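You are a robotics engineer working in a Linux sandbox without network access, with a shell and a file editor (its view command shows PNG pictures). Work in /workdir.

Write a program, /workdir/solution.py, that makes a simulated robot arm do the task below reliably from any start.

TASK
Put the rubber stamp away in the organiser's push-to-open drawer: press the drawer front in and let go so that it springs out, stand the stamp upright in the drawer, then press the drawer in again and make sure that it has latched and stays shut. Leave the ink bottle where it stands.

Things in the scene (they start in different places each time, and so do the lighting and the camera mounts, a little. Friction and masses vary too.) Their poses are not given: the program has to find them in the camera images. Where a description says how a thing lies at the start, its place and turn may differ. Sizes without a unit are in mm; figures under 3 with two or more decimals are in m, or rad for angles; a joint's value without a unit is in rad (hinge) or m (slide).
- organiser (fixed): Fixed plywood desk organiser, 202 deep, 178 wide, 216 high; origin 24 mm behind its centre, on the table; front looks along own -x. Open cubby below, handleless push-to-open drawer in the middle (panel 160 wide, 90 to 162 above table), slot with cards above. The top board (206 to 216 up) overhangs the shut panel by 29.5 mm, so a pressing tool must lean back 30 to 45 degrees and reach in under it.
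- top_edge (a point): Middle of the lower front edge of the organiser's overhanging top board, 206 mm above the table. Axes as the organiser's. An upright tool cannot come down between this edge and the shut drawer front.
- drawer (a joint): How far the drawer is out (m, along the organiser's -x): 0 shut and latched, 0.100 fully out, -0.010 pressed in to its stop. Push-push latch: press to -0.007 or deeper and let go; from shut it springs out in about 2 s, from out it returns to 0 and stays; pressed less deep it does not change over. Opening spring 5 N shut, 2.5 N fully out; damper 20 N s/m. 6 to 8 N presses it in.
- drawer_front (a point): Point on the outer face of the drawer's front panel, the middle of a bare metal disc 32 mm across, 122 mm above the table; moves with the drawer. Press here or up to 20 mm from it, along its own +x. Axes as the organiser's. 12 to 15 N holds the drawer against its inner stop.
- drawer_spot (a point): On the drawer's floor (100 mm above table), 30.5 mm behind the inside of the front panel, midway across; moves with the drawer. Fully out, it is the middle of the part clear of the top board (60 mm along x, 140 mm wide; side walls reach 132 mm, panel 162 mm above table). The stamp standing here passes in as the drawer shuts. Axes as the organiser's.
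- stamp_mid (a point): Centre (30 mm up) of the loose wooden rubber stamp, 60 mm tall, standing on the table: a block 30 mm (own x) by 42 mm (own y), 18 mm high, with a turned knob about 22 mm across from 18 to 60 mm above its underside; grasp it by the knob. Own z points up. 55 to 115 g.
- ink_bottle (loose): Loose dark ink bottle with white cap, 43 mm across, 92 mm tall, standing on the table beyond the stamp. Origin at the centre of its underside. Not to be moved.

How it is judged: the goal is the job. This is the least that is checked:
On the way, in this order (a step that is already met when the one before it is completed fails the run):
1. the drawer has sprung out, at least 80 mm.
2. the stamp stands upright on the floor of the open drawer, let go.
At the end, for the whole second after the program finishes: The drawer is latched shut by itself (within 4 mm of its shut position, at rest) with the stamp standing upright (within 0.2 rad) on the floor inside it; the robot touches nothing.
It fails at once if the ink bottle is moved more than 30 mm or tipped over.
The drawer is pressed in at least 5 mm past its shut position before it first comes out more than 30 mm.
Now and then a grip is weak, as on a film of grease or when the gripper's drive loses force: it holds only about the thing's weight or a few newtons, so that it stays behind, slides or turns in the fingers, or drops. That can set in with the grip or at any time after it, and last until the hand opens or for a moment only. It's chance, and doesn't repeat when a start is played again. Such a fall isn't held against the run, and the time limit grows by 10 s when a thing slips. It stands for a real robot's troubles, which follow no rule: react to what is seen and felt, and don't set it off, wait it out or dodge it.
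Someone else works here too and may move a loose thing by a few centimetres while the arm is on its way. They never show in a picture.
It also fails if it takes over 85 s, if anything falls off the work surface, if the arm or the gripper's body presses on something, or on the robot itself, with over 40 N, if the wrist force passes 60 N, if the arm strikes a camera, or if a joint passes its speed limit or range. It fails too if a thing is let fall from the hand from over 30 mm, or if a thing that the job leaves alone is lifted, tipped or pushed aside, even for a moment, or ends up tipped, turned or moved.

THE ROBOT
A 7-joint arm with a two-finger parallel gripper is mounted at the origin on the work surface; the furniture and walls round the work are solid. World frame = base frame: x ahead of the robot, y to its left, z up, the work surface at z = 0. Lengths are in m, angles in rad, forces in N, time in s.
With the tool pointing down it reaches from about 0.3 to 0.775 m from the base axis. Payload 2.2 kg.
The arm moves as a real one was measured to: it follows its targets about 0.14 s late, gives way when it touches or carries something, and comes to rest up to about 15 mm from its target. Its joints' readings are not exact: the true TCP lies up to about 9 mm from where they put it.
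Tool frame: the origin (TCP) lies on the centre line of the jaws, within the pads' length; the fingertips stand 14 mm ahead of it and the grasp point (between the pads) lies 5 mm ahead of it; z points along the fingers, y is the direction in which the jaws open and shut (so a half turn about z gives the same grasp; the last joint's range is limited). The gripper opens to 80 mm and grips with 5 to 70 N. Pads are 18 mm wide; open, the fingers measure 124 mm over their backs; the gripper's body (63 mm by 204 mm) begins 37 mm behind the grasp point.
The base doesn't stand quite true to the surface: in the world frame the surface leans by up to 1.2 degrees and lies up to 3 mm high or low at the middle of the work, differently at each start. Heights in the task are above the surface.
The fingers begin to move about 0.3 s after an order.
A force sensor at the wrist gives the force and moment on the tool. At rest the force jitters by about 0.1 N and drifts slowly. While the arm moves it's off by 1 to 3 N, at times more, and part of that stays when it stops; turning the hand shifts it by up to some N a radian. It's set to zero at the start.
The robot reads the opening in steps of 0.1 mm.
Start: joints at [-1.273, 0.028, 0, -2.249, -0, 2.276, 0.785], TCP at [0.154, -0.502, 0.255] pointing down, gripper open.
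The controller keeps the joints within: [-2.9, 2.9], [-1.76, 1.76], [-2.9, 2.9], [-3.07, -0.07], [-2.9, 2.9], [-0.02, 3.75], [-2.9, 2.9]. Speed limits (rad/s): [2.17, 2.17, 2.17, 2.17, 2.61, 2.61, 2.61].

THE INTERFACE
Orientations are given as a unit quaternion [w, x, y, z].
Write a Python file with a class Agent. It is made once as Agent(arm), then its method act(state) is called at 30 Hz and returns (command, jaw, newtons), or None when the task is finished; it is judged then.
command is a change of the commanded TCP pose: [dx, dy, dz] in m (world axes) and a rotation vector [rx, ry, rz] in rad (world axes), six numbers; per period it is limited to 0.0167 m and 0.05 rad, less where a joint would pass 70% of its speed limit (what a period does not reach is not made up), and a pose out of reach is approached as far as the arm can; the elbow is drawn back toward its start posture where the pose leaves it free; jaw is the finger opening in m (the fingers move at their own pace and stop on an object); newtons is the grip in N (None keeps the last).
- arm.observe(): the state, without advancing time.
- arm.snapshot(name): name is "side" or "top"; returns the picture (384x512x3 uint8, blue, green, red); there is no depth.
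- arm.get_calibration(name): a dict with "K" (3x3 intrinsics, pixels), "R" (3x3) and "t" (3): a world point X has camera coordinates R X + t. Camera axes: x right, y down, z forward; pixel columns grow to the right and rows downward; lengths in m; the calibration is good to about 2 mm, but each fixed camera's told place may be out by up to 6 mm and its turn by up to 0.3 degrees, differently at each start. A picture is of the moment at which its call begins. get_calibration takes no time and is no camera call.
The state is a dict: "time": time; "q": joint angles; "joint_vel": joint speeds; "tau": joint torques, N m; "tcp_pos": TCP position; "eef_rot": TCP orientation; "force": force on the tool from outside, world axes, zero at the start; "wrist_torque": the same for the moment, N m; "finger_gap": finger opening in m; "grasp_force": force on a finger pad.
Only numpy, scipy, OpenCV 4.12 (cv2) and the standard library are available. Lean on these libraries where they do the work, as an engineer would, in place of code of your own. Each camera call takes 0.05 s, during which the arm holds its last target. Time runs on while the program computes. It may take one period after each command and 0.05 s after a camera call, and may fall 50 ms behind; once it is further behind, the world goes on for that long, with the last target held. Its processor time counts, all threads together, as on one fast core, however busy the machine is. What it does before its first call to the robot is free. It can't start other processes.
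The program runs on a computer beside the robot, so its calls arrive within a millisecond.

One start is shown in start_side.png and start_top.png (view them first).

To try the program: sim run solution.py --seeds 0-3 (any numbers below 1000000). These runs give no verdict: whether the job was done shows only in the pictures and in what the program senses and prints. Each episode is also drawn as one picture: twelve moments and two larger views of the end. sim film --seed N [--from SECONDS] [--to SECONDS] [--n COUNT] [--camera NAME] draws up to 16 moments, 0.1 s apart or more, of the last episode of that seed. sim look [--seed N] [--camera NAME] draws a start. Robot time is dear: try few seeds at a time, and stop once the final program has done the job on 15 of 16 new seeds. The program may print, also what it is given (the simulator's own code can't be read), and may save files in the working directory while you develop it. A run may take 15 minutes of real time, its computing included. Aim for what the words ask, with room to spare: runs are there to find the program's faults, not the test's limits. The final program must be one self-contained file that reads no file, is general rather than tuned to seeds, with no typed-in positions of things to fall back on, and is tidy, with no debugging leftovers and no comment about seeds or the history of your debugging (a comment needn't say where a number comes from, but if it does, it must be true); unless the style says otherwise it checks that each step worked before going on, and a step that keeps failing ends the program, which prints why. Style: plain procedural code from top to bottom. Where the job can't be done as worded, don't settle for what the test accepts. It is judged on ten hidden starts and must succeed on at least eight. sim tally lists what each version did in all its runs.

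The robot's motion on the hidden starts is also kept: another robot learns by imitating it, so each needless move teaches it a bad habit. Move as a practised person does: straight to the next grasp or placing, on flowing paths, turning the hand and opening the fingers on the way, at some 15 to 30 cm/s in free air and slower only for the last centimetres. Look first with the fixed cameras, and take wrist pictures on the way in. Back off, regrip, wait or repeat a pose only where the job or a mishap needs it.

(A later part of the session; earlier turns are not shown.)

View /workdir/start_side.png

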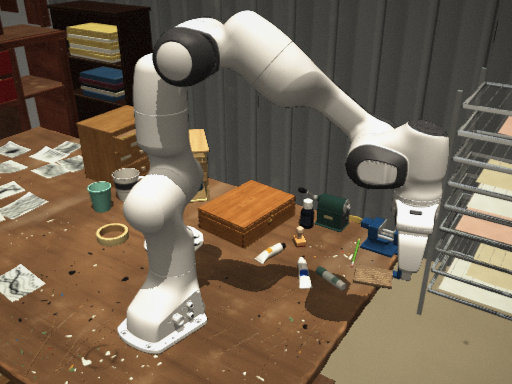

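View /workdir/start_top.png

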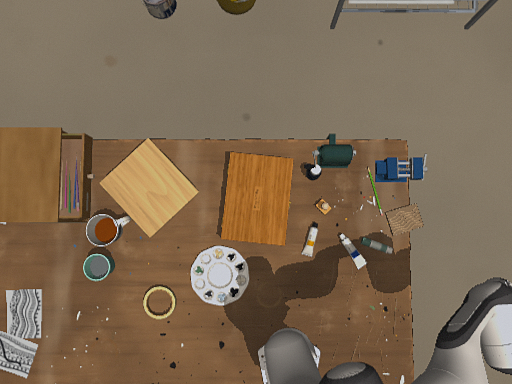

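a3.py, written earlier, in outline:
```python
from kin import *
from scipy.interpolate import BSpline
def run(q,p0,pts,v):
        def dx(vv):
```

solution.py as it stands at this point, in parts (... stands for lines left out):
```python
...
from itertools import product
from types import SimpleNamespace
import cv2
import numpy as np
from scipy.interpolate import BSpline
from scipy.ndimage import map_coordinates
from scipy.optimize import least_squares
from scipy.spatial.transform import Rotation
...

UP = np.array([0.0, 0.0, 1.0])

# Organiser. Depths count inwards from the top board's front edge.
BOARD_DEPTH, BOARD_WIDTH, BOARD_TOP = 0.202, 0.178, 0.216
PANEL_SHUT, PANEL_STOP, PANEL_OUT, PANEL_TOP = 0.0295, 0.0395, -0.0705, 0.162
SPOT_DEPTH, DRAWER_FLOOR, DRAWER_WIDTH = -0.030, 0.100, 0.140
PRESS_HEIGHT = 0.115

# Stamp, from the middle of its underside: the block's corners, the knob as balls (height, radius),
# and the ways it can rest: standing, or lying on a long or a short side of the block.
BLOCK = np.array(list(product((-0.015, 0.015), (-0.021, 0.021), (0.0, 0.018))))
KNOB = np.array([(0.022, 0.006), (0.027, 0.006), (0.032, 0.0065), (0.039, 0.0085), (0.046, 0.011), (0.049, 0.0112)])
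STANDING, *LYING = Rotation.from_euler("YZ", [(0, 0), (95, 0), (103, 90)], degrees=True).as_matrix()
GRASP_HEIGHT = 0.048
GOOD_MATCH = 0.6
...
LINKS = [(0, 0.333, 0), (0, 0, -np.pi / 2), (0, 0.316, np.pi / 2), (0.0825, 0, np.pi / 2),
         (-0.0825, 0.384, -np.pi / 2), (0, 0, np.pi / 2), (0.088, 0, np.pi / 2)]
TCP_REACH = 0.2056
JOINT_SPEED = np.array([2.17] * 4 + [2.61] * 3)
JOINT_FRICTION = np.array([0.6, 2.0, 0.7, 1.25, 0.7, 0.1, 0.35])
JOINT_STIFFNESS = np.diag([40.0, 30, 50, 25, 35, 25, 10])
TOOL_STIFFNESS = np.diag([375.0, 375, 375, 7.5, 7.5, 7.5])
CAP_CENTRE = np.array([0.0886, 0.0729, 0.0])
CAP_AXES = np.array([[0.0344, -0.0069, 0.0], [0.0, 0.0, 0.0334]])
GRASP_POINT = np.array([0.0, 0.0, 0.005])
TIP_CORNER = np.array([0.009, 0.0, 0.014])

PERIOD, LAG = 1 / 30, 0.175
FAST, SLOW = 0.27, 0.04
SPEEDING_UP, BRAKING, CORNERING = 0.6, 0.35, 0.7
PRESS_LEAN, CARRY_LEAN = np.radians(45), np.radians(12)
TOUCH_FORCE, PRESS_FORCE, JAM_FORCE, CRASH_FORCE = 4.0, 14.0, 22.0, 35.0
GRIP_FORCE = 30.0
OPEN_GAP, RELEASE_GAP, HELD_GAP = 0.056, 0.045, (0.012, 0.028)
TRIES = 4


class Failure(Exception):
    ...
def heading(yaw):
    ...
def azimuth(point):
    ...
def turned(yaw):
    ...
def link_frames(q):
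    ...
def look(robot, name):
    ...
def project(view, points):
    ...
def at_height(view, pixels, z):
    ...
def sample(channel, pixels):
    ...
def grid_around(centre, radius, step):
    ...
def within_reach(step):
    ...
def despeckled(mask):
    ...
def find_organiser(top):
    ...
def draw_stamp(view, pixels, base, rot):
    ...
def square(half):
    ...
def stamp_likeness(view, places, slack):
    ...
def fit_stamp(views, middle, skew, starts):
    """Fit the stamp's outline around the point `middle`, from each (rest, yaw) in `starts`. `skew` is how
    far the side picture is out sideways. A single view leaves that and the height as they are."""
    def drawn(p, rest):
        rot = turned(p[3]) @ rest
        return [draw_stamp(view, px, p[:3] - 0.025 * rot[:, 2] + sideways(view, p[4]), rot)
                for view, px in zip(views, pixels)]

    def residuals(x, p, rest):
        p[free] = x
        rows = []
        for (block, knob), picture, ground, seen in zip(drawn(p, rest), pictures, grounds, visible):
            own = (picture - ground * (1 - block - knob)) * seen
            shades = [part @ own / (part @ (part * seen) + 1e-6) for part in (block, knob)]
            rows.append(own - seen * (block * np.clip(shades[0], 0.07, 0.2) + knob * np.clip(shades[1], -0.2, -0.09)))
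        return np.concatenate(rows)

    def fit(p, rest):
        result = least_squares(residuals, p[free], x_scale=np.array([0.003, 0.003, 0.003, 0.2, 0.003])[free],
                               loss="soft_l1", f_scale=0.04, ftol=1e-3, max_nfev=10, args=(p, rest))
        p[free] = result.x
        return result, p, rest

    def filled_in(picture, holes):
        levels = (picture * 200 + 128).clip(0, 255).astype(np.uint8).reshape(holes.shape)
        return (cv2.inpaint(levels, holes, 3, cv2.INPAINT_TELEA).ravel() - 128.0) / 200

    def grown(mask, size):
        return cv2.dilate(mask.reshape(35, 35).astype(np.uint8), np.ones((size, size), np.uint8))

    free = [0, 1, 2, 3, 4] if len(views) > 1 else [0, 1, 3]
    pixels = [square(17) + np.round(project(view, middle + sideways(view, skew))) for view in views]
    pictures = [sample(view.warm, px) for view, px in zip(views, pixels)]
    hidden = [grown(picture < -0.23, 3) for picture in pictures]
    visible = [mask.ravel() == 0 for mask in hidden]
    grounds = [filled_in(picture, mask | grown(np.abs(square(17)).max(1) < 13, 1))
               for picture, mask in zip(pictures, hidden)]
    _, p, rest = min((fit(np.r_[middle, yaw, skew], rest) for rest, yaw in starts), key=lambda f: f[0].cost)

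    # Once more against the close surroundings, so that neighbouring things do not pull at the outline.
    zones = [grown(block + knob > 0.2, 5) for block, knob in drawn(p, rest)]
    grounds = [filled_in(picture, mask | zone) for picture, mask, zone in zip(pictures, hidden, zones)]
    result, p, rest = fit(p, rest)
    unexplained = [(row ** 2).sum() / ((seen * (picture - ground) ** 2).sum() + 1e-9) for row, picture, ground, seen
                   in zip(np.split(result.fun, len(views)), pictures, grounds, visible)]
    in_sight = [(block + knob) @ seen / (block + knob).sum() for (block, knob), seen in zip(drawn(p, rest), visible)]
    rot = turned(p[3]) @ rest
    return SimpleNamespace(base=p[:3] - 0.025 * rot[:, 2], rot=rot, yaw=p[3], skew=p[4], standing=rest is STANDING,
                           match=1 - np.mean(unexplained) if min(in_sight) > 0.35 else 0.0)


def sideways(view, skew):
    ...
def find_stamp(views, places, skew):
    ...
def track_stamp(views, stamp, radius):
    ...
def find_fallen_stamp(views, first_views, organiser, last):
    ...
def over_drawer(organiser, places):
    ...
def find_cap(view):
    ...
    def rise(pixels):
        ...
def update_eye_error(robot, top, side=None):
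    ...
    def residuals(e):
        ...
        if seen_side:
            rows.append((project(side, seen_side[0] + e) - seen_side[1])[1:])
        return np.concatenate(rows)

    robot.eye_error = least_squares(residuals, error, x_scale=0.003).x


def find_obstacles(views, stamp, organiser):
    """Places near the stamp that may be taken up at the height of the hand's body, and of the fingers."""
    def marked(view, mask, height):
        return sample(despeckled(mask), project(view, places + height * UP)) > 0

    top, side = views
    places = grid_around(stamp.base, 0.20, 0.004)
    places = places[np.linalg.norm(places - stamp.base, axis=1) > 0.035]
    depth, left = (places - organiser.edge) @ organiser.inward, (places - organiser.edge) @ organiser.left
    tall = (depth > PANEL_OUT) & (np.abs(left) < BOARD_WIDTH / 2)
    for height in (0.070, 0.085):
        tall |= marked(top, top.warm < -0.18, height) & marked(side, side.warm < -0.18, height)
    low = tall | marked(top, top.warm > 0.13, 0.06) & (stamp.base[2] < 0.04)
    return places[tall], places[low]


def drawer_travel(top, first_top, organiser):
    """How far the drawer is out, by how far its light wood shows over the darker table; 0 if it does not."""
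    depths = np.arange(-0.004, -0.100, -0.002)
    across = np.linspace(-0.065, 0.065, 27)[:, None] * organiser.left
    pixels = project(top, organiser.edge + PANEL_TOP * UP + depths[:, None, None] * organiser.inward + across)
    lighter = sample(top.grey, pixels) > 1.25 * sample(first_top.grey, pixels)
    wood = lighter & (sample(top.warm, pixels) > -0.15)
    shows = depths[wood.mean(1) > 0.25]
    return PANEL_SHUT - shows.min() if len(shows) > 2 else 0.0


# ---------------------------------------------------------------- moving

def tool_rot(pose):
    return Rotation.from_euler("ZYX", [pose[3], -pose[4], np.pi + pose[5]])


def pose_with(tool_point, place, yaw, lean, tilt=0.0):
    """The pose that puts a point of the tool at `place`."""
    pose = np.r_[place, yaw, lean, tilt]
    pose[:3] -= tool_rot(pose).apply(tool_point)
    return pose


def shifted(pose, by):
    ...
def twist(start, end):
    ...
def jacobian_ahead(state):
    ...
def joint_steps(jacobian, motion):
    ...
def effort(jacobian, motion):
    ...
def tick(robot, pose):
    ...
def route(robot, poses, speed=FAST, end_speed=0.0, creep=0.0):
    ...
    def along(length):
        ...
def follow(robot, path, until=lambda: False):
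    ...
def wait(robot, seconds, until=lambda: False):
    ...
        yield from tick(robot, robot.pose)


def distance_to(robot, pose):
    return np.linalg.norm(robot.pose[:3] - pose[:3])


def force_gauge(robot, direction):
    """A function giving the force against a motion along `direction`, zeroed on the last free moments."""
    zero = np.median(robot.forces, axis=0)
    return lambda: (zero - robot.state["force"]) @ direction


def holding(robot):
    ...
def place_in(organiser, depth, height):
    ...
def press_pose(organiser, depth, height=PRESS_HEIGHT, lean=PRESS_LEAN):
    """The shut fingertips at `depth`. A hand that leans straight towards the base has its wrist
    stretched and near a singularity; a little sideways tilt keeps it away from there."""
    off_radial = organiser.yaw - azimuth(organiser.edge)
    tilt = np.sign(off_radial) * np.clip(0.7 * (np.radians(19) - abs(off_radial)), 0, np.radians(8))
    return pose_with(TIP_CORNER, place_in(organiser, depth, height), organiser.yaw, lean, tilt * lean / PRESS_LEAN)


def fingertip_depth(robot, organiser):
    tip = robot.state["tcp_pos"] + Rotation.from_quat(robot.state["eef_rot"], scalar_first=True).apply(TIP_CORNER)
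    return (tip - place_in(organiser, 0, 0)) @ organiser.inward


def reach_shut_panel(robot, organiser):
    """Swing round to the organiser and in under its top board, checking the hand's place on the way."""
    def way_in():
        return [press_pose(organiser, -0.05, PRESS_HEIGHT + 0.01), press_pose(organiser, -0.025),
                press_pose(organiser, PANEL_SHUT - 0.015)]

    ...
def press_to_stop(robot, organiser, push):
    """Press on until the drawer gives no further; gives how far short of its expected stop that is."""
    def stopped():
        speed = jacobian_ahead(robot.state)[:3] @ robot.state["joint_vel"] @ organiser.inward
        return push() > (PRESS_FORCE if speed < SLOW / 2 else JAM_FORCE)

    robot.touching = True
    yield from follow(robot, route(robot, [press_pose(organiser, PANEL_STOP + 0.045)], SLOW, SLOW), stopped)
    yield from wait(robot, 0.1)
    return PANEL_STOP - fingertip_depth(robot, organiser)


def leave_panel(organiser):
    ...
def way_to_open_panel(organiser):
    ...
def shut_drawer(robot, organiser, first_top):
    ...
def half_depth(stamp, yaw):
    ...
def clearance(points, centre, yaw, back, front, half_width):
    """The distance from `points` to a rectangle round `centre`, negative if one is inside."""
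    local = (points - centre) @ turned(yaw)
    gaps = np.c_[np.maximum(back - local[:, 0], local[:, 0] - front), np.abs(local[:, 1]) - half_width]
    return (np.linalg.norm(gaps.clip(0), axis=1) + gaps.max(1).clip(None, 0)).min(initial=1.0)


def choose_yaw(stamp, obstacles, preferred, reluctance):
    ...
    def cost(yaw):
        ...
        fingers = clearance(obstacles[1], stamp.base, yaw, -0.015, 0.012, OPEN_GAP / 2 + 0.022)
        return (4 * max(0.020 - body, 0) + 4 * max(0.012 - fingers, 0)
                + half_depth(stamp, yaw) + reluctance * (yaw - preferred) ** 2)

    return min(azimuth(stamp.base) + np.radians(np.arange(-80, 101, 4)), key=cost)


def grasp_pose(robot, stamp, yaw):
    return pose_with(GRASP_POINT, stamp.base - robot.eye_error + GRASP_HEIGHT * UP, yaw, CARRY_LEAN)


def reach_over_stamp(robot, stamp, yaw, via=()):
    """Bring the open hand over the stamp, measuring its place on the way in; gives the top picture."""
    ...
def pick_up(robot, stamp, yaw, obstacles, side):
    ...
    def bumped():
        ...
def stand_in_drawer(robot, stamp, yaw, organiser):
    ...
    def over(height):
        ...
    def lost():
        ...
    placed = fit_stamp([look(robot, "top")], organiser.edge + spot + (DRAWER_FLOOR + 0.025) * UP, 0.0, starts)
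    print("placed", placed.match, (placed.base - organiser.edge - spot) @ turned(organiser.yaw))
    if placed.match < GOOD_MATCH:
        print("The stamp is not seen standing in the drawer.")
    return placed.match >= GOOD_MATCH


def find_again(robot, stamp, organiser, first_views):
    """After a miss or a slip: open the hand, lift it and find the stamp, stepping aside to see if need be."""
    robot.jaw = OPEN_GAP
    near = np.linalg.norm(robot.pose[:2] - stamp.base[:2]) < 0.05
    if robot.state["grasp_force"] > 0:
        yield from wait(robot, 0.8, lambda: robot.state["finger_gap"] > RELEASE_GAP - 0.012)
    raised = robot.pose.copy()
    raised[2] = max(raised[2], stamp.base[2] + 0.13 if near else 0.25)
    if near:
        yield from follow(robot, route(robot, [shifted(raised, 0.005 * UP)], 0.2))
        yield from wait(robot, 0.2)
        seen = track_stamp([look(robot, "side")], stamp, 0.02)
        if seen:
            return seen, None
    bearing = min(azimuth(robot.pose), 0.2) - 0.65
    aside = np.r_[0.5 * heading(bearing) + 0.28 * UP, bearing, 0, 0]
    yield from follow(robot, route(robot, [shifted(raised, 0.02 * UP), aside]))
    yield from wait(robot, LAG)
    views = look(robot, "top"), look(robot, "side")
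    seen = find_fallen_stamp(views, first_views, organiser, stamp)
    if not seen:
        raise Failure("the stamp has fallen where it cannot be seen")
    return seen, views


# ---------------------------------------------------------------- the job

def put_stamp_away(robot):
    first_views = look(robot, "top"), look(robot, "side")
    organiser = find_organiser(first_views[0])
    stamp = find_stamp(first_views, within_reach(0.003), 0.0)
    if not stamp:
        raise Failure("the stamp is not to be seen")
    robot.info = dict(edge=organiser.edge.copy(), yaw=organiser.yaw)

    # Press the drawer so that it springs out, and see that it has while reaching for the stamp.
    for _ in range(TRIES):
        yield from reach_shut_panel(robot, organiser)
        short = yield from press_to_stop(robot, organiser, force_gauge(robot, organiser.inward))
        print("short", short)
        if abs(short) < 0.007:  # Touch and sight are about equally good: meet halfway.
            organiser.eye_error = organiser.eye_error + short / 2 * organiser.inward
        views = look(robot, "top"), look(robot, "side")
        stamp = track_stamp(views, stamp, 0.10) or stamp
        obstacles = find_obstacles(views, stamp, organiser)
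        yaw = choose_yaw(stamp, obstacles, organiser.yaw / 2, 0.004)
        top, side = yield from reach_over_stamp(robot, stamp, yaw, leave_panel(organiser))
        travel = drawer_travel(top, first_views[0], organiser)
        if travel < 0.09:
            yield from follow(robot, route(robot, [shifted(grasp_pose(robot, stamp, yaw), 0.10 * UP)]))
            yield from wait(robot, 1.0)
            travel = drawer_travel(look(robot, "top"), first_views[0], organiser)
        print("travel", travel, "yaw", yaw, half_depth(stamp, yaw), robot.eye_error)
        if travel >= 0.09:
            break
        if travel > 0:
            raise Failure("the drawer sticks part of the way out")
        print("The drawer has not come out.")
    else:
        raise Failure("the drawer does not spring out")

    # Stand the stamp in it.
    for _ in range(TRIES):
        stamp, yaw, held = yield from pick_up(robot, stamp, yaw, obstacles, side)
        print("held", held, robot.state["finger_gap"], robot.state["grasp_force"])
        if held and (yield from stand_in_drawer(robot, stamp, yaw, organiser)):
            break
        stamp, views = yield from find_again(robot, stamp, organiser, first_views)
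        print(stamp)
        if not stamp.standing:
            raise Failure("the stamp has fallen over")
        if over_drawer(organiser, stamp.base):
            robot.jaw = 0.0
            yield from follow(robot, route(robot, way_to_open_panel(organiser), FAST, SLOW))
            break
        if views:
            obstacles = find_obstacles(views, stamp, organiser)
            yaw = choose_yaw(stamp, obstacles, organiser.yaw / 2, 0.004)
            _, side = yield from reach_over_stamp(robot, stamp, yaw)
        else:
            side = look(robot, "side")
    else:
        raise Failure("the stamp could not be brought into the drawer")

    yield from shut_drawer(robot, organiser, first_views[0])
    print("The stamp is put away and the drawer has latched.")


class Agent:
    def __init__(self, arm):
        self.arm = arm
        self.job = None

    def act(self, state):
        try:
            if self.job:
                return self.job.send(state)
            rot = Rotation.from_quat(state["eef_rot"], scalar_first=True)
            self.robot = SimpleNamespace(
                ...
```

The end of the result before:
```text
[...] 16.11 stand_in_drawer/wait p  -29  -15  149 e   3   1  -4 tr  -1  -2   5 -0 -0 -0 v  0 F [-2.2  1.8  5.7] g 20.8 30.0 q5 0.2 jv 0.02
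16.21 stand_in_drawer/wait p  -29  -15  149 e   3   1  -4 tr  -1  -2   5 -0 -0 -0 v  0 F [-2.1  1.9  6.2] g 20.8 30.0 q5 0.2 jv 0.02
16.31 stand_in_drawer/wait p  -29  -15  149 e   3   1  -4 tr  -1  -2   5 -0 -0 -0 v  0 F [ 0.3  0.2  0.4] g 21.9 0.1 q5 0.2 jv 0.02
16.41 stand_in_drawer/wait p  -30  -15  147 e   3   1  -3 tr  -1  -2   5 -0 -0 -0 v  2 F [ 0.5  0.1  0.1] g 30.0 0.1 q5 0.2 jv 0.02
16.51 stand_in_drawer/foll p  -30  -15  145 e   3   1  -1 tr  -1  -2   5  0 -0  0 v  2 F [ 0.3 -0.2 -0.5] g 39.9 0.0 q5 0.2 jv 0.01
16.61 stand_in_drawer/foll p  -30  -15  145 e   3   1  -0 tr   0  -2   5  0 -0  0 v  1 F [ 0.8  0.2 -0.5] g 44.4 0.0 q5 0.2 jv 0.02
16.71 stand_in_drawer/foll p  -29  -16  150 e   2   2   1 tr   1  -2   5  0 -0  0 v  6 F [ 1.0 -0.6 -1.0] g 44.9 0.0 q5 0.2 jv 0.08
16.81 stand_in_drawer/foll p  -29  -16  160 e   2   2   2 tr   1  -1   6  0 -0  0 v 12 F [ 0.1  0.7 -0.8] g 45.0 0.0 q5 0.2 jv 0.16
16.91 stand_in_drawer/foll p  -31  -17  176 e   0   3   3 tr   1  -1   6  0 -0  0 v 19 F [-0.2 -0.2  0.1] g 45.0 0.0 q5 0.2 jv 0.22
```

```bash
cd /workdir; cat > a4.py <<'E'
from a3 import *
for r,az,dl in [(.53,28,12),(.565,33.6,20),(.49,36,4)]:
  az=np.radians(az);yaw=az+np.radians(dl);edge=np.array([r*np.cos(az),r*np.sin(az),0]);ex=np.array([np.cos(yaw),np.sin(yaw),0]);ey=np.array([-ex[1],ex[0],0])
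  place=edge+.045*ex-.045*ey+up*.264
  for dd in (40,70):
   for ps in (-110,0,90,195):
    G=at(np.array([.45,.05,.08]),np.radians(ps)+.1,-.2,.005)
    q=Q0.copy();q[0]=0
    q,p,s=run(q,np.r_[fk(q)[0],0,0],[G+(0,0,.12,0,0),G],.2);e=q[6]
    yf=np.arctan2(place[1],place[0])+np.radians(dd);S=at(place,yf,1.48,.005)
    mid=np.r_[(G[:2]+S[:2])/2,.32,yf,.5]
    q,p,s=run(q,p,[G+(0,0,.08,0,0),G+(0,0,.2,0,0),mid,S+(0,0,.06,0,0),S+(0,0,.04,0,0),S],.2);print(r,dd,ps,'q7 %.1f'%e,s,frames(q)[[3,4,6],:3,3].ravel())
    q,p,s=run(q,p,[at(place,yf,.21,.005)],.2)
   print('    ',s)
E
python3 a4.py
```

```text
0.53 40 -110 q7 2.2 T 5.2 slow 1.1 err 0.0 q5 -0.1..2.1 q4 -2.59 q6 2.85 end [ 1.05  0.23 -0.88 -2.41  2.14  1.85 -1.77] [ 0.12  0.08  0.63  0.40  0.08  0.36  0.44  0.05  0.28]
0.53 40 0 q7 0.8 T 3.6 slow 0.4 err 0.0 q5 -0.0..2.1 q4 -2.50 q6 2.61 end [ 0.49  0.16 -0.31 -2.40  2.09  1.95 -1.82] [ 0.12  0.04  0.63  0.40  0.08  0.36  0.44  0.05  0.28]
0.53 40 90 q7 -0.3 T 3.3 slow 0.0 err 0.0 q5 -0.5..2.1 q4 -2.54 q6 2.71 end [ 0.32  0.16 -0.13 -2.40  2.08  1.97 -1.84] [ 0.13  0.03  0.63  0.40  0.08  0.36  0.44  0.05  0.28]
0.53 40 195 q7 -2.8 T 4.5 slow 0.0 err 0.0 q5 0.0..2.1 q4 -2.68 q6 3.09 end [ 0.09  0.16  0.11 -2.39  2.07  2.00 -1.85] [ 0.13  0.02  0.63  0.41  0.08  0.36  0.44  0.05  0.28]
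     T 1.7 slow 0.8 err 0.0 q5 0.2..2.1 q4 -2.39 q6 2.66 end [ 0.32  0.11  0.08 -2.15  0.19  2.41 -0.07]
0.53 70 -110 q7 2.2 T 5.4 slow 0.4 err 0.0 q5 -0.1..1.6 q4 -2.58 q6 2.82 end [ 0.43  0.39 -0.38 -2.10  1.59  1.52 -1.68] [ 0.19  0.05  0.60  0.49  0.04  0.35  0.55  0.03  0.28]
0.53 70 0 q7 0.8 T 3.9 slow 0.0 err 0.0 q5 -0.0..1.5 q4 -2.44 q6 2.49 end [ 0.20  0.37 -0.14 -2.10  1.54  1.60 -1.68] [ 0.19  0.03  0.60  0.49  0.04  0.35  0.55  0.03  0.28]
0.53 70 90 q7 -0.3 T 3.2 slow 0.0 err 0.0 q5 -0.5..1.5 q4 -2.54 q6 2.71 end [ 0.10  0.36 -0.02 -2.10  1.51  1.63 -1.68] [ 0.19  0.02  0.60  0.49  0.04  0.35  0.55  0.03  0.28]
0.53 70 195 q7 -2.8 T 4.1 slow 0.0 err 0.0 q5 0.0..1.5 q4 -2.68 q6 3.09 end [-0.10  0.37  0.19 -2.10  1.47  1.69 -1.67] [ 0.19 -0.00  0.60  0.49  0.04  0.35  0.55  0.03  0.28]
     T 1.5 slow 0.0 err 0.0 q5 0.2..1.5 q4 -2.13 q6 2.29 end [ 0.24  0.15  0.14 -2.07  0.23  2.27 -0.63]
0.565 40 -110 q7 2.2 T 5.3 slow 0.9 err 0.0 q5 -0.1..2.1 q4 -2.58 q6 2.82 end [ 0.77  0.27 -0.46 -2.28  2.13  1.93 -1.77] [ 0.14  0.08  0.62  0.42  0.15  0.36  0.47  0.12  0.28]
0.565 40 0 q7 0.8 T 3.8 slow 0.0 err 0.0 q5 -0.0..2.1 q4 -2.46 q6 2.58 end [ 0.47  0.24 -0.14 -2.27  2.09  1.99 -1.80] [ 0.14  0.06  0.62  0.42  0.15  0.36  0.47  0.12  0.28]
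0.565 40 90 q7 -0.3 T 3.5 slow 0.0 err 0.0 q5 -0.5..2.1 q4 -2.54 q6 2.71 end [ 0.34  0.24 -0.01 -2.27  2.08  2.02 -1.81] [ 0.15  0.05  0.62  0.42  0.15  0.36  0.47  0.12  0.28]
0.565 40 195 q7 -2.8 T 4.5 slow 0.0 err 0.0 q5 0.0..2.1 q4 -2.68 q6 3.09 end [ 0.13  0.25  0.21 -2.26  2.06  2.06 -1.83] [ 0.15  0.04  0.62  0.43  0.14  0.36  0.47  0.12  0.28]
     T 1.7 slow 0.8 err 0.0 q5 0.2..2.1 q4 -2.26 q6 2.65 end [ 0.49  0.22  0.03 -2.00  0.19  2.37 -0.07]
0.565 70 -110 q7 2.2 T 5.6 slow 0.0 err 0.0 q5 -0.1..1.6 q4 -2.58 q6 2.82 end [ 0.39  0.46 -0.20 -1.97  1.58  1.59 -1.63] [ 0.20  0.06  0.58  0.52  0.11  0.35  0.57  0.12  0.28]
0.565 70 0 q7 0.8 T 4.1 slow 0.0 err 0.0 q5 -0.0..1.5 q4 -2.42 q6 2.49 end [ 0.21  0.45  0.00 -1.97  1.52  1.65 -1.63] [ 0.21  0.04  0.58  0.52  0.11  0.35  0.57  0.12  0.28]
0.565 70 90 q7 -0.3 T 3.4 slow 0.0 err 0.0 q5 -0.5..1.5 q4 -2.54 q6 2.71 end [ 0.13  0.45  0.10 -1.97  1.50  1.68 -1.63] [ 0.21  0.03  0.58  0.52  0.11  0.35  0.57  0.12  0.28]
0.565 70 195 q7 -2.8 T 4.2 slow 0.0 err 0.0 q5 0.0..1.4 q4 -2.68 q6 3.09 end [-0.05  0.46  0.29 -1.97  1.44  1.75 -1.62] [ 0.21  0.01  0.58  0.52  0.11  0.35  0.57  0.12  0.28]
     T 1.5 slow 0.0 err 0.0 q5 0.2..1.4 q4 -1.99 q6 2.26 end [ 0.38  0.26  0.13 -1.92  0.21  2.23 -0.61]
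0.49 40 -110 q7 2.2 T 5.2 slow 1.2 err 0.0 q5 -0.1..0.8 q4 -2.67 q6 3.38 end [ 1.96 -1.62 -1.57 -2.63  0.58  3.38 -1.39] [ 0.20 -0.26  0.32  0.33  0.11  0.33  0.39  0.08  0.28]
0.49 40 0 q7 0.8 T 3.7 slow 0.0 err 0.0 q5 -0.0..2.1 q4 -2.57 q6 2.60 end [ 0.73  0.06 -0.45 -2.54  2.07  1.94 -1.86] [ 0.09  0.04  0.64  0.36  0.10  0.36  0.39  0.08  0.28]
0.49 40 90 q7 -0.3 T 3.4 slow 0.0 err 0.0 q5 -0.5..2.1 q4 -2.54 q6 2.71 end [ 0.48  0.05 -0.20 -2.54  2.06  1.95 -1.87] [ 0.09  0.03  0.64  0.36  0.10  0.36  0.39  0.08  0.28]
0.49 40 195 q7 -2.8 T 4.4 slow 0.0 err 0.0 q5 0.0..2.1 q4 -2.68 q6 3.09 end [ 0.20  0.05  0.08 -2.53  2.05  1.96 -1.87] [ 0.10  0.03  0.64  0.36  0.10  0.36  0.39  0.08  0.28]
     T 1.7 slow 0.8 err 0.0 q5 0.2..2.1 q4 -2.53 q6 2.65 end [ 0.30 -0.01  0.23 -2.31  0.22  2.44 -0.10]
0.49 70 -110 q7 2.2 T 5.5 slow 0.0 err 0.0 q5 -0.1..1.6 q4 -2.59 q6 2.82 end [ 0.73  0.32 -0.60 -2.24  1.58  1.47 -1.73] [ 0.15  0.07  0.61  0.45  0.07  0.35  0.50  0.08  0.28]
0.49 70 0 q7 0.8 T 4.0 slow 0.0 err 0.0 q5 -0.0..1.5 q4 -2.49 q6 2.49 end [ 0.38  0.27 -0.23 -2.24  1.52  1.57 -1.73] [ 0.16  0.04  0.62  0.45  0.07  0.35  0.50  0.08  0.28]
0.49 70 90 q7 -0.3 T 3.3 slow 0.0 err 0.0 q5 -0.5..1.5 q4 -2.54 q6 2.71 end [ 0.24  0.27 -0.08 -2.24  1.50  1.60 -1.73] [ 0.16  0.03  0.62  0.45  0.07  0.35  0.50  0.08  0.28]
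0.49 70 195 q7 -2.8 T 4.0 slow 0.0 err 0.0 q5 0.1..1.5 q4 -2.68 q6 3.09 end [ 0.00  0.27  0.17 -2.25  1.46  1.66 -1.72] [ 0.16  0.01  0.62  0.45  0.07  0.35  0.50  0.08  0.28]
     T 1.5 slow 0.0 err 0.0 q5 0.3..1.5 q4 -2.27 q6 2.31 end [ 0.27  0.02  0.24 -2.23  0.26  2.30 -0.66]
```

```bash
cd /workdir; python3 - <<'E'
s=open('solution.py').read()
def rep(a,b):
    global s
    assert s.count(a)>=1,a
    s=s.replace(a,b)
def between(a,b,new):
    global s
    i=s.index(a);j=s.index(b,i+1) if b else len(s);s=s[:i]+new+s[j:]
rep("    in_sight = [(block + knob) @ seen / (block + knob).sum() for (block, knob), seen in zip(drawn(p, rest), visible)]\n",
"""    in_sight = [(block + knob) @ seen / ((block + knob).sum() + 1e-9)
                for (block, knob), seen in zip(drawn(p, rest), visible)]
""")
between("def find_obstacles","def drawer_travel",'''def find_obstacles(views, stamp, organiser):
    """Places near the stamp that may be taken up: by tall things, and by those or the low wooden ones."""
    def marked(view, mask, height):
        return sample(despeckled(mask), project(view, places + height * UP)) > 0

    top, side = views
    places = grid_around(stamp.base * (1, 1, 0), 0.20, 0.004)
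    places = places[np.linalg.norm((places - stamp.base)[:, :2], axis=1) > 0.035]
    depth, left = (places - organiser.edge) @ organiser.inward, (places - organiser.edge) @ organiser.left
    tall = (depth > PANEL_OUT) & (np.abs(left) < BOARD_WIDTH / 2)
    if stamp.base[2] > 0.05:  # It has landed on top of something, which keeps the hand above the clutter.
        return places[tall], places[tall]
    for height in (0.070, 0.085):
        tall |= marked(top, top.warm < -0.18, height) & marked(side, side.warm < -0.18, height)
    return places[tall], places[tall | marked(top, top.warm > 0.13, 0.06)]


''')
between("def grasp_pose","def find_again",'''def knob_place(robot, stamp):
    return stamp.base + GRASP_HEIGHT * stamp.rot[:, 2] - robot.eye_error


def grasp_pose(robot, stamp, yaw):
    if stamp.standing:
        return pose_with(GRASP_POINT, knob_place(robot, stamp), yaw, CARRY_LEAN)
    return pose_with(GRASP_POINT, knob_place(robot, stamp) + 0.003 * UP, yaw,
                     RIGHTING_LEAN - np.arccos(stamp.rot[2, 2]))


def reach_over_stamp(robot, stamp, yaw, via=()):
    """Bring the open hand over the stamp, measuring its place on the way in; gives the two pictures."""
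    grasp = grasp_pose(robot, stamp, yaw)
    path = route(robot, [*via, shifted(grasp, 0.15 * UP), shifted(grasp, 0.04 * UP)], FAST, 0.15)
    if robot.touching:
        start = robot.pose
        yield from follow(robot, path, lambda: distance_to(robot, start) > 0.035)
        robot.touching = False
        yield from follow(robot, path, lambda: robot.pose[2] > PANEL_TOP)
    robot.jaw = OPEN_GAP
    yield from follow(robot, path, lambda: distance_to(robot, grasp) < 0.17)
    top = look(robot, "top")
    yield from follow(robot, path, lambda: distance_to(robot, grasp) < 0.13)
    side = look(robot, "side")
    update_eye_error(robot, top, side)
    return top, side


def way_down(robot, grasp):
    """The hand is over the knob and has finished turning before it gets down among the neighbours."""
    return route(robot, [shifted(grasp, height * UP) for height in (0.075, 0.05, 0.025, 0)], 0.15, SLOW, 0.014)


def grip(robot, path, grasp):
    """Finish `path` to `grasp` and close the fingers. True if they hold the knob firmly."""
    def bumped():
        return resistance() > 2 * TOUCH_FORCE

    resistance = force_gauge(robot, -UP)
    yield from follow(robot, path, lambda: bumped() or distance_to(robot, grasp) < 0.006)
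    if not bumped():
        robot.jaw = 0.0
        yield from follow(robot, path, bumped)
    yield from wait(robot, 0.15, bumped)
    if bumped() and robot.state["tcp_pos"][2] > grasp[2] + 0.008:
        print("The fingers have met something on the way down.")
        return False
    robot.jaw = 0.0
    yield from wait(robot, 1.2, lambda: robot.state["grasp_force"] > 0.8 * GRIP_FORCE)
    firm = holding(robot) and robot.state["grasp_force"] > 0.5 * GRIP_FORCE
    if not firm:
        print("The fingers have no firm hold of the knob.")
    return firm


def pick_up(robot, stamp, yaw, obstacles, side):
    """Come down on the standing stamp and grip it, following it if it is moved meanwhile.
    Gives the stamp as last seen, the hand's yaw, and whether it is held."""
    seen = track_stamp([side], stamp, 0.08) or stamp
    for _ in range(TRIES):
        if seen is not stamp:
            print("The stamp has been moved.")
            stamp, yaw = seen, choose_yaw(seen, obstacles, yaw, 0.02)
        grasp = grasp_pose(robot, stamp, yaw)
        path = way_down(robot, grasp)
        yield from follow(robot, path, lambda: distance_to(robot, grasp) < 0.055)
        seen = track_stamp([look(robot, "side")], stamp, 0.06) or stamp
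        if seen is stamp:
            break
    return stamp, yaw, (yield from grip(robot, path, grasp))


def set_down(robot, poses):
    """Carry the stamp through `poses`, the last just above a surface, lower it until it is borne, and let go.
    False if it is lost on the way."""
    if (yield from follow(robot, route(robot, poses, FAST, SLOW, 0.005), lambda: not holding(robot))):
        print("The stamp has slipped from the fingers.")
        return False
    support = force_gauge(robot, -UP)
    robot.touching = True
    path = route(robot, [shifted(poses[-1], -0.04 * UP)], SLOW, SLOW)
    yield from follow(robot, path, lambda: support() > TOUCH_FORCE or not holding(robot))
    robot.jaw = RELEASE_GAP
    yield from wait(robot, 1.0, lambda: robot.state["finger_gap"] > RELEASE_GAP - 0.012)
    robot.touching = False
    return True


def stand_in_drawer(robot, stamp, yaw, organiser):
    """Carry the held stamp over, set it on the drawer's floor and come round to the front of the panel.
    True if it is then seen standing there."""
    def over(height):
        place = place_in(organiser, past_knob, height + GRASP_HEIGHT) + spot
        return pose_with(GRASP_POINT, place, organiser.yaw, CARRY_LEAN)

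    # Midway between the panel and the top board, and a little to the side on which the top camera sees in.
    spot = (SPOT_DEPTH + (half_depth(stamp, yaw) - 0.015) / 2) * organiser.inward - 0.012 * organiser.left
    past_knob = (robot.state["tcp_pos"] - grasp_pose(robot, stamp, yaw)[:3]) @ heading(yaw)
    aside = shifted(over(0.19), -0.10 * organiser.left - 0.02 * organiser.inward)
    lifted = shifted(robot.pose, 0.06 * UP)
    if lifted[2] > aside[2]:
        onward = np.r_[aside[:2], lifted[2], aside[3:]]
    else:
        onward = shifted(robot.pose, np.clip(aside[2] - robot.pose[2], 0.07, 0.14) * UP)
    if not (yield from set_down(robot, [lifted, onward, aside, over(0.19), over(0.165), over(DRAWER_FLOOR + 0.015)])):
        return False

    clear = over(DRAWER_FLOOR + 0.04)
    poses = [clear, shifted(clear, 0.015 * UP - 0.03 * organiser.inward)] + way_to_open_panel(organiser)
    path = route(robot, poses, 0.2, SLOW)
    yield from follow(robot, path, lambda: robot.pose[2] > clear[2])
    robot.jaw = 0.0
    yield from follow(robot, path)
    middle = organiser.edge + spot + (DRAWER_FLOOR + 0.025) * UP
    placed = fit_stamp([look(robot, "top")], middle, 0.0, [(STANDING, stamp.yaw - yaw + organiser.yaw)])
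    print("placed", placed.match, (placed.base - organiser.edge - spot) @ turned(organiser.yaw))  #DBG
    if placed.match < GOOD_MATCH:
        print("The stamp is not seen standing in the drawer.")
    return placed.match >= GOOD_MATCH


def stand_up(robot, stamp, obstacles, organiser):
    """Take the lying stamp from above, stand it on the organiser's top, where the hand has room to lie level,
    and grip it there afresh. Gives the stamp, the hand's yaw, and whether it is held."""
    # The hand faces the way the knob points, as nearly as the last joint's range allows.
    turn = (stamp.yaw - azimuth(stamp.base) + np.radians(155)) % (2 * np.pi) - np.radians(155)
    yaw = azimuth(stamp.base) + np.clip(turn, np.radians(-135), np.radians(185))
    if clearance(obstacles[1], stamp.base + GRASP_HEIGHT * stamp.rot[:, 2], yaw, -0.025, 0.045, 0.102) < 0.004:
        raise Failure("the stamp has fallen over where the hand cannot get at it without hitting something")
    yield from reach_over_stamp(robot, stamp, yaw, [shifted(grasp_pose(robot, stamp, yaw), 0.18 * UP)])
    grasp = grasp_pose(robot, stamp, yaw)
    if not (yield from grip(robot, way_down(robot, grasp), grasp)):
        return stamp, yaw, False

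    corner = place_in(organiser, 0.045, BOARD_TOP) - (BOARD_WIDTH / 2 - 0.045) * organiser.left
    yaw = azimuth(corner) + np.radians(70)
    knob_in_hand = GRASP_POINT + (0.0, 0.0, 0.003)
    level = pose_with(knob_in_hand, corner + GRASP_HEIGHT * UP, yaw, RIGHTING_LEAN)
    midway = np.r_[(grasp[:2] + level[:2]) / 2, level[2] + 0.06, yaw, 0.5, 0]
    raised = np.r_[grasp[:2], level[2] + 0.03, grasp[3:]]
    poses = [shifted(grasp, 0.08 * UP), raised, midway] + [shifted(level, z * UP) for z in (0.06, 0.04, 0.015)]
    if not (yield from set_down(robot, poses)):
        return stamp, yaw, False

    knob = tool_point(robot, knob_in_hand)
    rot = turned(yaw) @ Rotation.from_euler("Y", -np.arccos(stamp.rot[2, 2])).as_matrix() @ turned(-stamp.yaw) @ stamp.rot
    stamp = SimpleNamespace(base=knob + robot.eye_error - GRASP_HEIGHT * UP, rot=rot, yaw=azimuth(rot[:, 0]),
                            skew=stamp.skew, standing=True)
    grasp = grasp_pose(robot, stamp, yaw)
    yield from follow(robot, route(robot, [grasp], 0.2))
    return stamp, yaw, (yield from grip(robot, [], grasp))


''')
rep('''def fingertip_depth(robot, organiser):
    tip = robot.state["tcp_pos"] + Rotation.from_quat(robot.state["eef_rot"], scalar_first=True).apply(TIP_CORNER)
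    return (tip - place_in(organiser, 0, 0)) @ organiser.inward


''','')
rep("return PANEL_STOP - fingertip_depth(robot, organiser)","return (place_in(organiser, PANEL_STOP, 0) - tool_point(robot, TIP_CORNER)) @ organiser.inward")
rep('''def force_gauge(''','''def tool_point(robot, point):
    return robot.state["tcp_pos"] + Rotation.from_quat(robot.state["eef_rot"], scalar_first=True).apply(point)


def force_gauge(''')
rep("def pose_with(tool_point, place,","def pose_with(point, place,");rep("tool_rot(pose).apply(tool_point)","tool_rot(pose).apply(point)")
rep("PRESS_LEAN, CARRY_LEAN = np.radians(45), np.radians(12)","PRESS_LEAN, CARRY_LEAN, RIGHTING_LEAN = np.radians([45, 12, 85])")
between("def find_again","class Agent",'''def find_again(robot, stamp, organiser, first_views):
    """After a miss or a slip: open the hand, lift it and find the stamp, stepping aside to see if need be.
    Gives the stamp, and the two pictures if the arm has stepped aside."""
    robot.jaw = OPEN_GAP
    if robot.state["grasp_force"] > 0.5:
        yield from wait(robot, 0.8, lambda: robot.state["finger_gap"] > RELEASE_GAP - 0.012)
    near = stamp.standing and np.linalg.norm(robot.pose[:2] - stamp.base[:2]) < 0.05
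    raised = robot.pose.copy()
    raised[2] = max(raised[2] + 0.02, stamp.base[2] + 0.13 if near else 0.25)
    if near:
        yield from follow(robot, route(robot, [raised], 0.2))
        yield from wait(robot, 0.2)
        seen = track_stamp([look(robot, "side")], stamp, 0.02)
        if seen:
            return seen, None
    bearing = min(azimuth(robot.pose), 0.2) - 0.65
    aside = np.r_[0.5 * heading(bearing) + 0.28 * UP, bearing, 0, 0]
    yield from follow(robot, route(robot, [shifted(raised, 0.02 * UP), aside]))
    yield from wait(robot, LAG)
    views = look(robot, "top"), look(robot, "side")
    seen = find_fallen_stamp(views, first_views, organiser, stamp)
    if not seen:
        raise Failure("the stamp has fallen where it cannot be seen")
    return seen, views


# ---------------------------------------------------------------- the job

def put_stamp_away(robot):
    first_views = look(robot, "top"), look(robot, "side")
    organiser = find_organiser(first_views[0])
    stamp = find_stamp(first_views, within_reach(0.003), 0.0)
    if not stamp:
        raise Failure("the stamp is not to be seen")
    robot.info = dict(edge=organiser.edge.copy(), yaw=organiser.yaw)  #DBG

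    # Press the drawer so that it springs out, and see that it has while reaching for the stamp.
    for _ in range(TRIES):
        yield from reach_shut_panel(robot, organiser)
        short = yield from press_to_stop(robot, organiser, force_gauge(robot, organiser.inward))
        if abs(short) < 0.007:  # Touch and sight are about equally good: meet halfway.
            organiser.eye_error = organiser.eye_error + short / 2 * organiser.inward
        views = look(robot, "top"), look(robot, "side")
        stamp = track_stamp(views, stamp, 0.10) or stamp
        obstacles = find_obstacles(views, stamp, organiser)
        yaw = choose_yaw(stamp, obstacles, organiser.yaw / 2, 0.004)
        top, side = yield from reach_over_stamp(robot, stamp, yaw, leave_panel(organiser))
        travel = drawer_travel(top, first_views[0], organiser)
        if travel < FULLY_OUT:
            yield from follow(robot, route(robot, [shifted(grasp_pose(robot, stamp, yaw), 0.10 * UP)]))
            yield from wait(robot, 1.0)
            travel = drawer_travel(look(robot, "top"), first_views[0], organiser)
        print("short", short, "travel", travel, "yaw", yaw, half_depth(stamp, yaw), robot.eye_error)  #DBG
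        if travel >= FULLY_OUT:
            break
        if travel > 0:
            raise Failure("the drawer sticks part of the way out")
        print("The drawer has not come out.")
    else:
        raise Failure("the drawer does not spring out")

    # Stand the stamp in the drawer, fetching it again if it slips.
    for _ in range(TRIES):
        if stamp.standing:
            stamp, yaw, held = yield from pick_up(robot, stamp, yaw, obstacles, side)
        else:
            stamp, yaw, held = yield from stand_up(robot, stamp, obstacles, organiser)
        print("held", held, robot.state["finger_gap"], (robot.state["tcp_pos"] - grasp_pose(robot, stamp, yaw)[:3]) @ turned(yaw))  #DBG
        if held and (yield from stand_in_drawer(robot, stamp, yaw, organiser)):
            break
        stamp, views = yield from find_again(robot, stamp, organiser, first_views)
        print(stamp.base, stamp.yaw, stamp.rot[2], stamp.match)  #DBG
        if over_drawer(organiser, stamp.base) and stamp.base[2] > DRAWER_FLOOR - 0.02:
            if not stamp.standing:
                raise Failure("the stamp has fallen over in the drawer, where the hand has no room to take it")
            robot.jaw = 0.0
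            high = shifted(way_to_open_panel(organiser)[0], 0.05 * UP)
            yield from follow(robot, route(robot, [high] + way_to_open_panel(organiser), FAST, SLOW))
            break
        if not views:
            side = look(robot, "side")
            continue
        obstacles = find_obstacles(views, stamp, organiser)
        if stamp.standing:
            yaw = choose_yaw(stamp, obstacles, organiser.yaw / 2, 0.004)
            _, side = yield from reach_over_stamp(robot, stamp, yaw)
    else:
        raise Failure("the stamp could not be brought into the drawer")

    yield from shut_drawer(robot, organiser, first_views[0])
    print("The stamp is put away and the drawer has latched.")


''')
rep("PRESS_HEIGHT = 0.115","PRESS_HEIGHT, FULLY_OUT = 0.115, 0.09")
rep('''    rot = turned(yaw) @ Rotation.from_euler("Y", -np.arccos(stamp.rot[2, 2])).as_matrix() @ turned(-stamp.yaw) @ stamp.rot
    stamp = SimpleNamespace(base=knob + robot.eye_error - GRASP_HEIGHT * UP, rot=rot, yaw=azimuth(rot[:, 0]),
                            skew=stamp.skew, standing=True)
''','''    block_yaw = yaw + (np.pi / 2 if abs(stamp.rot[2, 1]) > 0.5 else 0)
    stamp = SimpleNamespace(base=knob + robot.eye_error - GRASP_HEIGHT * UP, rot=turned(block_yaw), yaw=block_yaw,
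                            skew=stamp.skew, standing=True)
''')
rep("    local = (points - centre) @ turned(yaw)","    local = (points - centre) @ turned(yaw)")
open('solution.py','w').write(s)
E
(cat solution.py wrap.py hack.py; echo DROP=1.75) > dev.py; sim run dev.py --seeds 14-16 | sed 's/np.float64//g'
```

```text
seed 14: ran (16.46 s, 0.59 s of it while the program computed)
  peaks (forces smoothed over 0.04 s; joint_speed as a share of its limit): {'wrist_N': 14.13, 'joint_speed': 0.57}
  printed:
    log /workdir/data/r_203806.pk
    short -0.0004123055345463365 travel 0.0995 yaw -0.14856299530984152 0.02279636772178646 [-0.0009  0.0012 -0.0017]
    held True 0.021033000000000003 [ 0.0016 -0.0002 -0.0008]
    The stamp has slipped from the fingers.
    Stopped: the stamp has fallen where it cannot be seen
seed 15: ran (18.06 s, 1.82 s of it while the program computed)
  peaks (forces smoothed over 0.04 s; joint_speed as a share of its limit): {'wrist_N': 14.92, 'joint_speed': 0.6}
  printed:
    log /workdir/data/r_192809.pk
    short 0.0006605833464431877 travel 0.0975 yaw -0.8966977740154753 0.015187973816020366 [-0.0004 -0.0006 -0.0032]
    held True 0.021033000000000003 [ 0.003   0.0022 -0.0008]
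    The stamp has slipped from the fingers.
    [0.4287 0.1825 0.0872] 3.257506876841464 [-0.      0.9744 -0.225 ] 0.861369668666968
    Stopped: the stamp has fallen over where the hand cannot get at it without hitting something
seed 16: ran (17.73 s, 1.53 s of it while the program computed)
  peaks (forces smoothed over 0.04 s; joint_speed as a share of its limit): {'wrist_N': 14.92, 'joint_speed': 0.57}; upsets: ['stamp was moved 20 mm at 1.9 s']
  printed:
    log /workdir/data/r_197280.pk
    short 0.0007338271590933955 travel 0.0975 yaw -0.011016967710171133 0.015014998699960086 [-0.0028 -0.0069  0.005 ]
    held True 0.021033000000000003 [ 0.0023 -0.0002 -0.0008]
    The stamp has slipped from the fingers.
    Stopped: the stamp has fallen where it cannot be seen
seed 14 drawn, picture: /workdir/pics/film_29_14.png
seed 15 drawn, picture: /workdir/pics/film_29_15.png
seed 16 drawn, picture: /workdir/pics/film_29_16.png
3 run
```

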